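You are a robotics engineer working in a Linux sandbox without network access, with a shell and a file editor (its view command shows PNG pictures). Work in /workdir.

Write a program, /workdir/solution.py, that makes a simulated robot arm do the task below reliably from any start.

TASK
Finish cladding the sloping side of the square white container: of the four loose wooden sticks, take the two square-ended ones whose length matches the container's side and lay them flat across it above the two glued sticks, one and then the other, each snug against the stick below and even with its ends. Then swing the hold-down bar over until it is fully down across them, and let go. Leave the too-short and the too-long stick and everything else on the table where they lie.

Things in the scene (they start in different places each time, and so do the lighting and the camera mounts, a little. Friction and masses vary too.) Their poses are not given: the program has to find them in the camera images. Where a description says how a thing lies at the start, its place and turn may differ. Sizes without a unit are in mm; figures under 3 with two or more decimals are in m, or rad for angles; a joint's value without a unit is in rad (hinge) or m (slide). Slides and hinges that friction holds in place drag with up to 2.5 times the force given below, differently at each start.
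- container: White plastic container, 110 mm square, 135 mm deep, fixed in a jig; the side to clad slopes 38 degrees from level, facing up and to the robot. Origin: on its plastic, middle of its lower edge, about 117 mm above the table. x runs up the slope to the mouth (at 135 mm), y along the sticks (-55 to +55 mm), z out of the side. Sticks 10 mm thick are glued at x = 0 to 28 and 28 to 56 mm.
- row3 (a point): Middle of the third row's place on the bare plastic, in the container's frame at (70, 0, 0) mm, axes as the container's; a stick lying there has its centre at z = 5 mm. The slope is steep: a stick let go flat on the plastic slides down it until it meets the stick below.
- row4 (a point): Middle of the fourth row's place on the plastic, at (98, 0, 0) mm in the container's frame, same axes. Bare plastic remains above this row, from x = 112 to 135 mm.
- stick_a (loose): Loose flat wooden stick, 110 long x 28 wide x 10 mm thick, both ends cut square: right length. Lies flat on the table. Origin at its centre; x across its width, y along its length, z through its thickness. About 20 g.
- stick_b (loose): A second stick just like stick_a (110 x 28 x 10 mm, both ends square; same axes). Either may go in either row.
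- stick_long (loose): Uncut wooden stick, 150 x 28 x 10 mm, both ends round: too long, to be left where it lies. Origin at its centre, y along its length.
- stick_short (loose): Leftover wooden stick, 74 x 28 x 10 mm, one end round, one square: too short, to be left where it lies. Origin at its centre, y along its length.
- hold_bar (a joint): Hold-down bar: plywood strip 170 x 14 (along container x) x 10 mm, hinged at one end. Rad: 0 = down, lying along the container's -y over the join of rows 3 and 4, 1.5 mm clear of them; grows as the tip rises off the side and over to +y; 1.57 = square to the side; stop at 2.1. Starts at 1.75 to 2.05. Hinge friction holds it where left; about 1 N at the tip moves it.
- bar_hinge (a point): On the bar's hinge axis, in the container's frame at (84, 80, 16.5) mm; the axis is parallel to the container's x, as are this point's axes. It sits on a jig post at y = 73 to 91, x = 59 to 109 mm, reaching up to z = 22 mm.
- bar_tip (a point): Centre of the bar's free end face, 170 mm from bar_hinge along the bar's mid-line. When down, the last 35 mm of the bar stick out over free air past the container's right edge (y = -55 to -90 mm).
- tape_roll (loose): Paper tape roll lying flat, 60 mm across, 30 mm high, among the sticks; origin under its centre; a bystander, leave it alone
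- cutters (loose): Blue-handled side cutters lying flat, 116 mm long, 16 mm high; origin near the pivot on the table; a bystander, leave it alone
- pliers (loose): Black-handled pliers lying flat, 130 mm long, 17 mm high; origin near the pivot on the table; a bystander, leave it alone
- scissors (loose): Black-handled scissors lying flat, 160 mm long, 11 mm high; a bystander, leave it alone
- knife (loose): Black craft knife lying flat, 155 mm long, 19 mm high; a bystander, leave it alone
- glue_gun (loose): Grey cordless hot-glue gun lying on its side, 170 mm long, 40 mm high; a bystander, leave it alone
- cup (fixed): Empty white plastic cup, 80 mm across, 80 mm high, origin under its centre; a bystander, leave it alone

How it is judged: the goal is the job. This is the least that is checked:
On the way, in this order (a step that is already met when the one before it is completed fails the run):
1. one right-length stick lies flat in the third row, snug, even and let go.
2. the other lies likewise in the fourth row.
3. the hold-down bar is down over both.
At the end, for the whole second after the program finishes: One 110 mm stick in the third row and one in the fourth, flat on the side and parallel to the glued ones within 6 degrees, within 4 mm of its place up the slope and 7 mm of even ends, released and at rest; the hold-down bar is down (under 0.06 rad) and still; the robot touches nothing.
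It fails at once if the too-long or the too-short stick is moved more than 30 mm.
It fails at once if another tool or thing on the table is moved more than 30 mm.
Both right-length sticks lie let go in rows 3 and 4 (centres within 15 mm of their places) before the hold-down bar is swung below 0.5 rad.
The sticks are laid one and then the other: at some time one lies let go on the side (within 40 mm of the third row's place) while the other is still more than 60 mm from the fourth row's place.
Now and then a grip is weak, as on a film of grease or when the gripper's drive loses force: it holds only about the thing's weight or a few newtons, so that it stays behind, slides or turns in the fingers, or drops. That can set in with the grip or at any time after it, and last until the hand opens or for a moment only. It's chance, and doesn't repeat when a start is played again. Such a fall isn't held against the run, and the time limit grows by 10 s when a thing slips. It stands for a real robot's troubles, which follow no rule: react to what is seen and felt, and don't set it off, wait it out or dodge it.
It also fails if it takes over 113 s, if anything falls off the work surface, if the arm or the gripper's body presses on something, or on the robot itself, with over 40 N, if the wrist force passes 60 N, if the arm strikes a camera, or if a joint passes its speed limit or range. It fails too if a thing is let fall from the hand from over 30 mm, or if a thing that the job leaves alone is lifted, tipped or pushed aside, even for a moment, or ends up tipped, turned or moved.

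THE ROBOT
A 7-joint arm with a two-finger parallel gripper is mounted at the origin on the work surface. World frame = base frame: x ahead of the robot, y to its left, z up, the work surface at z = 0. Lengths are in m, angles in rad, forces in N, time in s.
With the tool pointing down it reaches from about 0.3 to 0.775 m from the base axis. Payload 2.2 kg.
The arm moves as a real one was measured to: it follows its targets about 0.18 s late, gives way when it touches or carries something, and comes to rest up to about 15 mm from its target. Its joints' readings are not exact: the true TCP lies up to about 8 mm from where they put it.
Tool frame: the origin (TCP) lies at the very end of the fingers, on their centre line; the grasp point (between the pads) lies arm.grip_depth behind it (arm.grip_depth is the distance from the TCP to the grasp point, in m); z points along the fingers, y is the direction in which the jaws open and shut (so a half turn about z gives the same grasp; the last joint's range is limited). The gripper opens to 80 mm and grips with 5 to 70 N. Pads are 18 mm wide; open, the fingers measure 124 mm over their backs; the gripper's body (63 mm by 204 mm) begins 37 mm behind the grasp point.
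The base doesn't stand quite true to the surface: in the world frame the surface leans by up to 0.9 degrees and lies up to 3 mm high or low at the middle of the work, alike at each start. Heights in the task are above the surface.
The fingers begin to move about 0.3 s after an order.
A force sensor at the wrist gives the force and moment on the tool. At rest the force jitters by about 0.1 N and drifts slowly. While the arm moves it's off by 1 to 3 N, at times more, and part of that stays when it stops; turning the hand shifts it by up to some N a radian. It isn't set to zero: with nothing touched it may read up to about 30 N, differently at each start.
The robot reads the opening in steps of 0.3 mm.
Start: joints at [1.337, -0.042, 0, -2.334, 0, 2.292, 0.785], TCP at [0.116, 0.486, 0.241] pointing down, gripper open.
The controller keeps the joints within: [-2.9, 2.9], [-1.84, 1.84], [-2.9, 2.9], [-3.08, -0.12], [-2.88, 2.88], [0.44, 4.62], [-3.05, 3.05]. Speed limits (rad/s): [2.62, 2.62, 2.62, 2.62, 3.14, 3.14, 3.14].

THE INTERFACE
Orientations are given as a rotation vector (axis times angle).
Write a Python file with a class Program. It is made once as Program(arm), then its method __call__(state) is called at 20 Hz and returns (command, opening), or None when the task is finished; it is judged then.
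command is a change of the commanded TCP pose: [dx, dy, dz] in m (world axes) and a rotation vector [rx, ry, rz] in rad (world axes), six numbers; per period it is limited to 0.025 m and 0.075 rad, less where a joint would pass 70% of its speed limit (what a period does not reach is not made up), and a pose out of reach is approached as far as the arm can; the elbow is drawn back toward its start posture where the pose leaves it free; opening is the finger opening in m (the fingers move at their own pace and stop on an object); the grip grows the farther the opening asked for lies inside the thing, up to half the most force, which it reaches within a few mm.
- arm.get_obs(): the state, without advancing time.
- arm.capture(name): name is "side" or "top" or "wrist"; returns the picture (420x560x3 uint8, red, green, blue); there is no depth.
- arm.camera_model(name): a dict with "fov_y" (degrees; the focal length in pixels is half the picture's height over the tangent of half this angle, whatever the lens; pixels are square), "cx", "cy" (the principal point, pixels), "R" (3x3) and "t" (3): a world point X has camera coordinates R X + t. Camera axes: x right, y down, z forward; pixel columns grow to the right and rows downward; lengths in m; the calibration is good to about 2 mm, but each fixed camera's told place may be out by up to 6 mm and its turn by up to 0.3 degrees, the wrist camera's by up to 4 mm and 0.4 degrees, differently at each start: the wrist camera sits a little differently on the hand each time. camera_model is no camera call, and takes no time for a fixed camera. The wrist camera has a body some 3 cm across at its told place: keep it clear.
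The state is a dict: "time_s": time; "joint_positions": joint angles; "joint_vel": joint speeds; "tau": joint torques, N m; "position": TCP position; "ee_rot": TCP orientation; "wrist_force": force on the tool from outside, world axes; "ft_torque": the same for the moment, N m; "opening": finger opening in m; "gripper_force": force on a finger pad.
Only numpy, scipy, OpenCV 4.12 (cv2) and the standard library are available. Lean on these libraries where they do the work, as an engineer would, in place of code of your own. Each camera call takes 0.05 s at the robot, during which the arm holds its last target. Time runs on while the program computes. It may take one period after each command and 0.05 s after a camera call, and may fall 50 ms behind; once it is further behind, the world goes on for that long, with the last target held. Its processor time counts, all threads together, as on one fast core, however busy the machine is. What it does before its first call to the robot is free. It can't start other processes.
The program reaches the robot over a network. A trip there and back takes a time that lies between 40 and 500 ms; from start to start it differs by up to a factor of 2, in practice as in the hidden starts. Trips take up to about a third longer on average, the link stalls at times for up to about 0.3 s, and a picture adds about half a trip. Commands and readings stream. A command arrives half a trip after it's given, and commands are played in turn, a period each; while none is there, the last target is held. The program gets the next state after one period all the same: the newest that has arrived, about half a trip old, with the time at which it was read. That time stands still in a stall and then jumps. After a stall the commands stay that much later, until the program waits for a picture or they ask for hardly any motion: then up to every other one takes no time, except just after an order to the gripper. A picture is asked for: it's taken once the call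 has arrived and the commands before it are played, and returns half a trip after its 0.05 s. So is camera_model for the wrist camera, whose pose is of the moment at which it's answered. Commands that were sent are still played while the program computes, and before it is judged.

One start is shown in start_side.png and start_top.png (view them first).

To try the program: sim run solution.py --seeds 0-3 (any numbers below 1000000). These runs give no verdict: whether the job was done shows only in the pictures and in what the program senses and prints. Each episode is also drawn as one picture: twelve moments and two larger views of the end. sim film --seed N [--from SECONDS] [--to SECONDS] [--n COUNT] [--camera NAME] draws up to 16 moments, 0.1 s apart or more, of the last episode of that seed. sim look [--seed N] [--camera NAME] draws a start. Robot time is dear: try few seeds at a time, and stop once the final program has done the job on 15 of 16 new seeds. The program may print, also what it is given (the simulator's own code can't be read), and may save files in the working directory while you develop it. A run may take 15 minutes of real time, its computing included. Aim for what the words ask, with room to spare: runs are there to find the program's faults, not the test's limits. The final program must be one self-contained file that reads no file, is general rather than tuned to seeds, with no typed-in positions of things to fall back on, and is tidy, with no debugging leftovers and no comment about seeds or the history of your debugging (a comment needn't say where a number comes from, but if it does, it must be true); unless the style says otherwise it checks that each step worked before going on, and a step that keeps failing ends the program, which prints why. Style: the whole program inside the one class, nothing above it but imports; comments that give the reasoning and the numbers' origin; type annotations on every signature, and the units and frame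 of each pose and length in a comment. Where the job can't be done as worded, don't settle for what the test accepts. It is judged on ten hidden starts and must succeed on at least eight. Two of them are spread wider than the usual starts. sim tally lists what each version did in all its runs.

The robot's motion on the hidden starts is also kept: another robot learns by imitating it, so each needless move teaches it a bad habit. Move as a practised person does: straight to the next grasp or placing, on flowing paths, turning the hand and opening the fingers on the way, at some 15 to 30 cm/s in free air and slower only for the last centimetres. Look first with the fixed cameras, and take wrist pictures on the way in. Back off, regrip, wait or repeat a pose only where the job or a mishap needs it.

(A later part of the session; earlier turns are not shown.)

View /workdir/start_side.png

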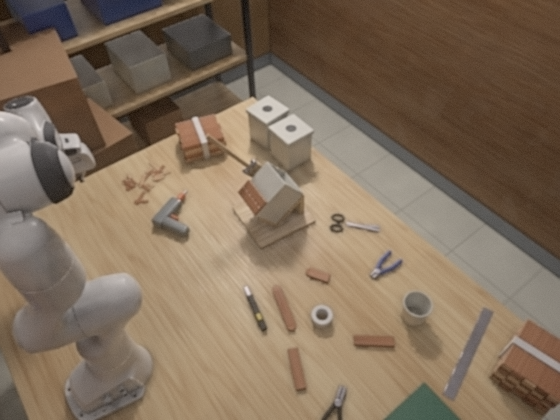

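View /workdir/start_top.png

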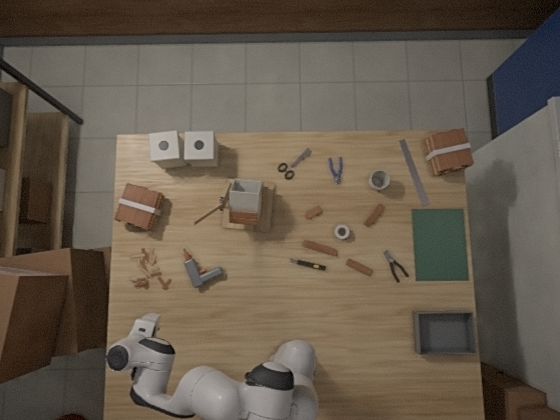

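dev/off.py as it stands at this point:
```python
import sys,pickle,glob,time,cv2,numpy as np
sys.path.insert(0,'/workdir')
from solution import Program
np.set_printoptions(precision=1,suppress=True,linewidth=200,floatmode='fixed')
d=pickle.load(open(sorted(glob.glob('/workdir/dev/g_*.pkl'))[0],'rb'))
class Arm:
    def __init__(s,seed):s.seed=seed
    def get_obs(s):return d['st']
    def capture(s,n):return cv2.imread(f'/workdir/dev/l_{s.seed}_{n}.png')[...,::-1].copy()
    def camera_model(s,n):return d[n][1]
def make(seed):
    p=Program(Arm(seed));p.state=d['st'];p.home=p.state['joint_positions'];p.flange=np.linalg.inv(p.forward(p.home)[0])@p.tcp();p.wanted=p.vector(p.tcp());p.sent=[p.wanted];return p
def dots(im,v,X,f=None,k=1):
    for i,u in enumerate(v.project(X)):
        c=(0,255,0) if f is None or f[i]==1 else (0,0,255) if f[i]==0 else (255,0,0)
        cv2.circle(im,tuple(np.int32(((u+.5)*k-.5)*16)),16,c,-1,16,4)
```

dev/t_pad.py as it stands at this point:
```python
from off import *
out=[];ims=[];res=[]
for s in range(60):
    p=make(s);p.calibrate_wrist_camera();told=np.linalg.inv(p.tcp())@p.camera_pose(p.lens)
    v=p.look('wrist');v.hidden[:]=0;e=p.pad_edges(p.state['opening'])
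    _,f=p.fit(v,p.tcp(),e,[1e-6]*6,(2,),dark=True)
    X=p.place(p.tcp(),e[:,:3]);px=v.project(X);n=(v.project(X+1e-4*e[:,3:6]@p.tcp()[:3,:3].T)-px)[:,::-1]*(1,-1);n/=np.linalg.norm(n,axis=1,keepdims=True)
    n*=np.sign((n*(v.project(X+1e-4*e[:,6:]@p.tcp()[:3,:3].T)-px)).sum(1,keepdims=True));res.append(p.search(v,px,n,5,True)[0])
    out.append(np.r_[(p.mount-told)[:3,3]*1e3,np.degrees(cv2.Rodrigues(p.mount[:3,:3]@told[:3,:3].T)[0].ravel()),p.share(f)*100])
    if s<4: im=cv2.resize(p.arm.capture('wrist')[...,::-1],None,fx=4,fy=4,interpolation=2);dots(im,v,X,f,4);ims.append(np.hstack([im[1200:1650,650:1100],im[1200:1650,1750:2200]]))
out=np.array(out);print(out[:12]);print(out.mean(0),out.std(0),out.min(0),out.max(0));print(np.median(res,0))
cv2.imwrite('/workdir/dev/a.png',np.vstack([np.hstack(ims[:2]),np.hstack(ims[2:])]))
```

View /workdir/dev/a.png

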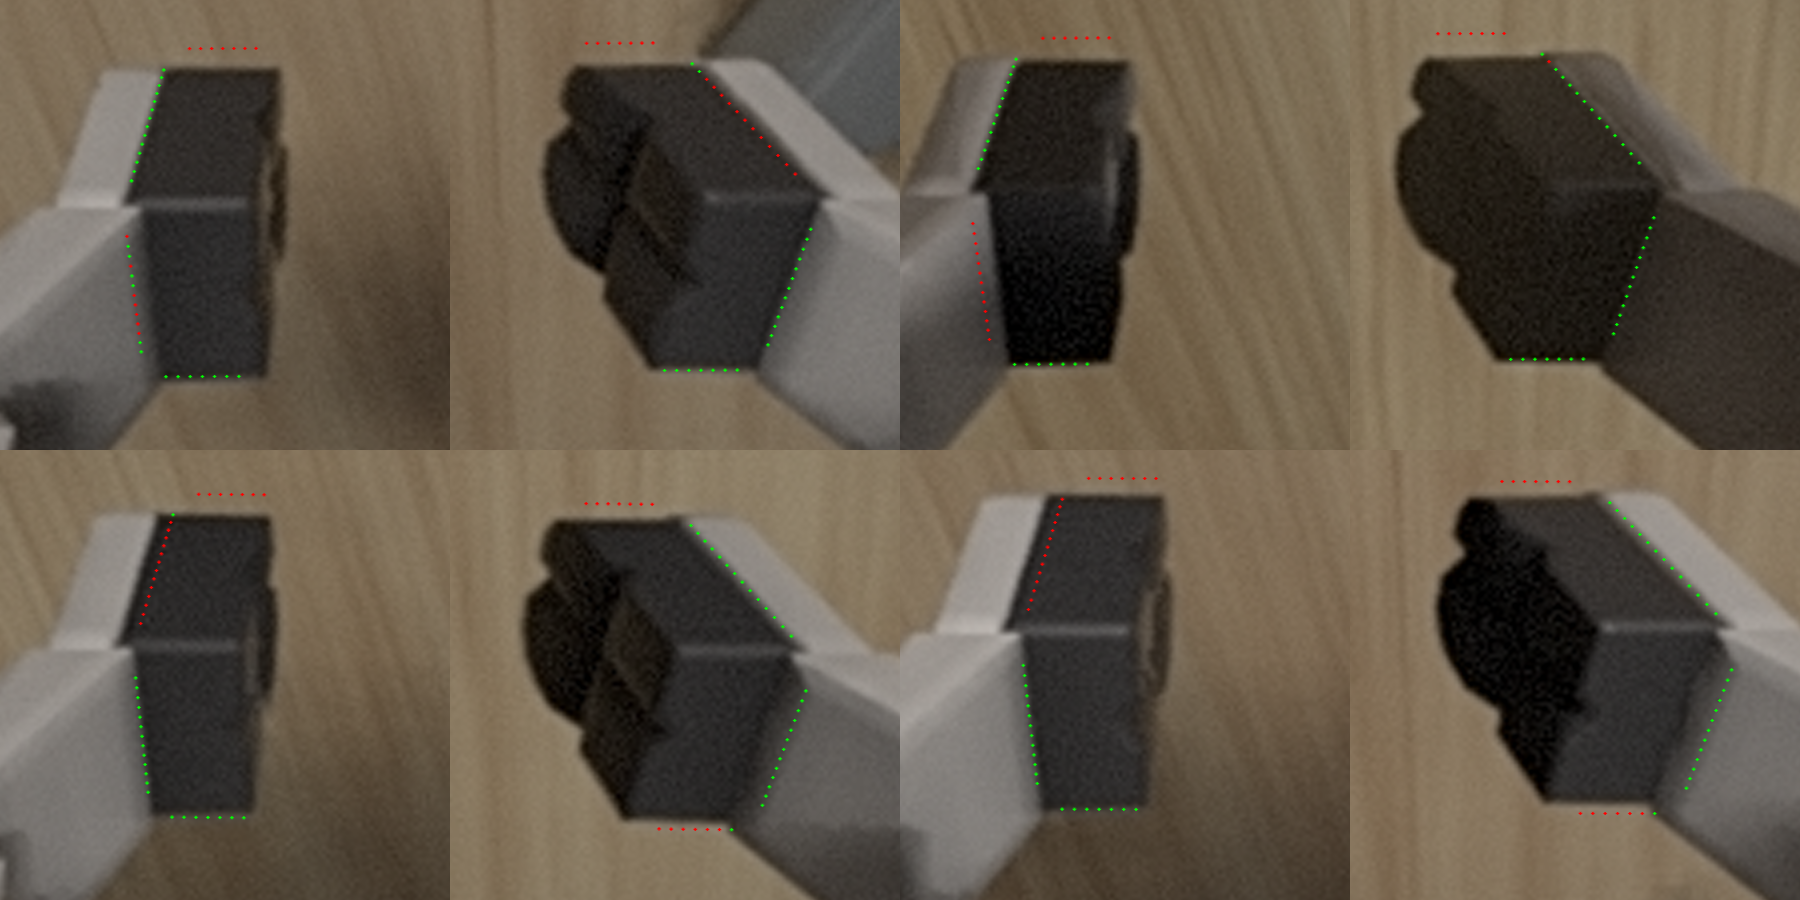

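```bash
cd /workdir/dev; cat > t_pad2.py <<'E'
from off import *
g=np.array([8.0,9.7,8.8,11.,-8.8,10.5])*1e-3
def edges(self,opening,g=g):
    h=opening/2;a=np.array([g[0],h+g[1],0]);b=np.array([g[2],h+g[3],-.018]);c=np.array([g[4],h+g[5],-.018]);i=np.array([0,.008,0])
    r=np.vstack([self.edge(*l,spacing=.0012) for l in((a-i,a-i/8,(0,0,1)),(c-i,c-i/8,(-1,0,0)),(a+.1*(b-a),b-.1*(b-a),(0,1,0)),(b+.1*(c-b),c-.1*(c-b),(0,1,0)))])
    return np.vstack([r,r*np.tile((1,-1,1),3)])
Program.pad_edges=edges
for it in range(6):
    out=[];J=[];R=[];ims=[]
    for s in range(60):
        p=make(s);p.calibrate_wrist_camera();told=np.linalg.inv(p.tcp())@p.camera_pose(p.lens)
        v=p.look('wrist');v.hidden[:]=0;e=p.pad_edges(p.state['opening']);_,f=p.fit(v,p.tcp(),e,[1e-6]*6,(2,),dark=True)
        T=p.tcp();X=p.place(T,e[:,:3]);px=v.project(X);n=(v.project(X+1e-4*e[:,3:6]@T[:3,:3].T)-px)[:,::-1]*(1,-1);n/=np.linalg.norm(n,axis=1,keepdims=True)
        n*=np.sign((n*(v.project(X+1e-4*e[:,6:]@T[:3,:3].T)-px)).sum(1,keepdims=True));r=p.search(v,px,n,6,True)[0]
        v0=p.View(p.arm.capture('wrist'),p.lens,T@told);R.append(r+((px-v0.project(X))*n).sum(1))
        out.append(np.r_[(p.mount-told)[:3,3]*1e3,np.degrees(cv2.Rodrigues(p.mount[:3,:3]@told[:3,:3].T)[0].ravel()),p.share(f)*100])
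        if s<4: im=cv2.resize(p.arm.capture('wrist')[...,::-1],None,fx=4,fy=4,interpolation=2);dots(im,v,X,f,4);ims.append(np.hstack([im[1200:1650,650:1100],im[1200:1650,1750:2200]]))
    J=np.array([((v0.project(p.place(T,edges(p,p.state['opening'],g+1e-7*u)[:,:3]))-v0.project(X))*n).sum(1)/1e-7 for u in np.eye(6)]).T
    out=np.array(out);print(g*1e3,out.mean(0),out.std(0),out.min(0),out.max(0))
    g+=np.linalg.lstsq(J,np.mean(R,0),rcond=None)[0]
print(np.round(g*1e3,2).tolist());print(np.mean(R,0));print(out[:10])
cv2.imwrite('/workdir/dev/a.png',np.vstack([np.hstack(ims[:2]),np.hstack(ims[2:])]))
E
python3 t_pad2.py
```

View /workdir/dev/a.png

```text
[ 8.0  9.7  8.8 11.0 -8.8 10.5] [ 2.0 -0.4 -1.8 -0.0  0.0  0.0 52.8] [ 2.0  1.7  1.9  0.1  0.0  0.1 17.4] [-1.1 -4.5 -6.0 -0.3 -0.0 -0.2  1.5] [ 6.0  2.7  2.1  0.3  0.0  0.3 69.7]
[ 5.8 10.8  8.6  9.5 -9.2  8.9] [ 0.6  0.1 -0.3  0.0  0.0  0.0 79.0] [1.9 1.6 1.8 0.1 0.0 0.1 5.2] [-2.9 -3.7 -4.0 -0.2 -0.0 -0.3 65.2] [ 3.8  3.7  2.9  0.3  0.0  0.2 90.9]
[ 5.2 11.3  8.6  9.2 -9.5  8.7] [ 0.2  0.0 -0.3  0.0  0.0 -0.0 88.4] [1.9 1.5 1.8 0.1 0.0 0.1 6.8] [-3.2 -3.3 -3.7 -0.2 -0.0 -0.2 75.0] [  3.4   3.3   3.0   0.2   0.0   0.2 100.0]
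[ 5.2 11.3  8.6  9.2 -9.5  8.7] [ 0.2  0.1 -0.3  0.0  0.0 -0.0 89.1] [1.9 1.5 1.8 0.1 0.0 0.1 6.6] [-3.3 -3.3 -3.6 -0.2 -0.0 -0.2 75.0] [  3.4   3.3   3.1   0.2   0.0   0.2 100.0]
[ 5.2 11.3  8.7  9.2 -9.5  8.7] [ 0.2  0.1 -0.3  0.0  0.0 -0.0 89.2] [2.0 1.5 1.8 0.1 0.0 0.1 6.7] [-3.4 -3.3 -3.6 -0.2 -0.0 -0.2 75.0] [  3.4   3.3   3.0   0.2   0.0   0.2 100.0]
[ 5.2 11.3  8.7  9.2 -9.5  8.7] [ 0.2  0.1 -0.3  0.0  0.0 -0.0 89.3] [1.9 1.5 1.8 0.1 0.0 0.1 6.7] [-3.3 -3.3 -3.6 -0.2 -0.0 -0.2 75.0] [  3.4   3.3   3.1   0.2   0.0   0.2 100.0]
[5.17, 11.34, 8.66, 9.18, -9.51, 8.66]
[-0.5 -0.4 -0.4 -0.3 -0.3 -0.2 -0.1  0.0  0.2  0.3  0.8  0.8  0.7  0.6  0.3  0.1  0.2  0.0 -0.2 -0.4 -0.6 -0.9 -0.4 -0.3 -0.1 -0.4 -0.3 -0.3 -0.0 -0.1  0.1  0.0 -0.3 -0.3 -0.1  0.0  0.1  0.2  0.2
 -0.3 -0.2 -0.1  0.1  0.2 -1.0 -0.8 -0.6 -0.5 -0.3 -0.1  0.1  0.4  0.5  0.7  0.9  1.1 -0.6 -0.0 -0.2 -0.0  0.0  0.2  0.3  0.3  0.3  0.4  0.2  0.2]
[[  2.1  -1.6   1.0  -0.2   0.0   0.1  88.2]
 [  2.2   2.4   0.0  -0.1   0.0   0.1 100.0]
 [  3.0  -0.9  -0.2   0.2   0.0  -0.1  83.8]
 [ -0.5  -0.8   1.5  -0.0  -0.0  -0.0  88.2]
 [ -0.5  -0.5  -3.6  -0.0   0.0   0.0  86.8]
 [ -1.8  -1.3  -2.6   0.0   0.0  -0.0  91.2]
 [  0.0  -1.3   2.5  -0.1   0.0   0.1  82.4]
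 [ -0.1   1.0   0.7  -0.1   0.0   0.0  89.7]
 [  0.9   1.7   0.8   0.2   0.0  -0.1  82.4]
 [  0.3  -2.0   0.6   0.0   0.0  -0.0  94.1]]
```

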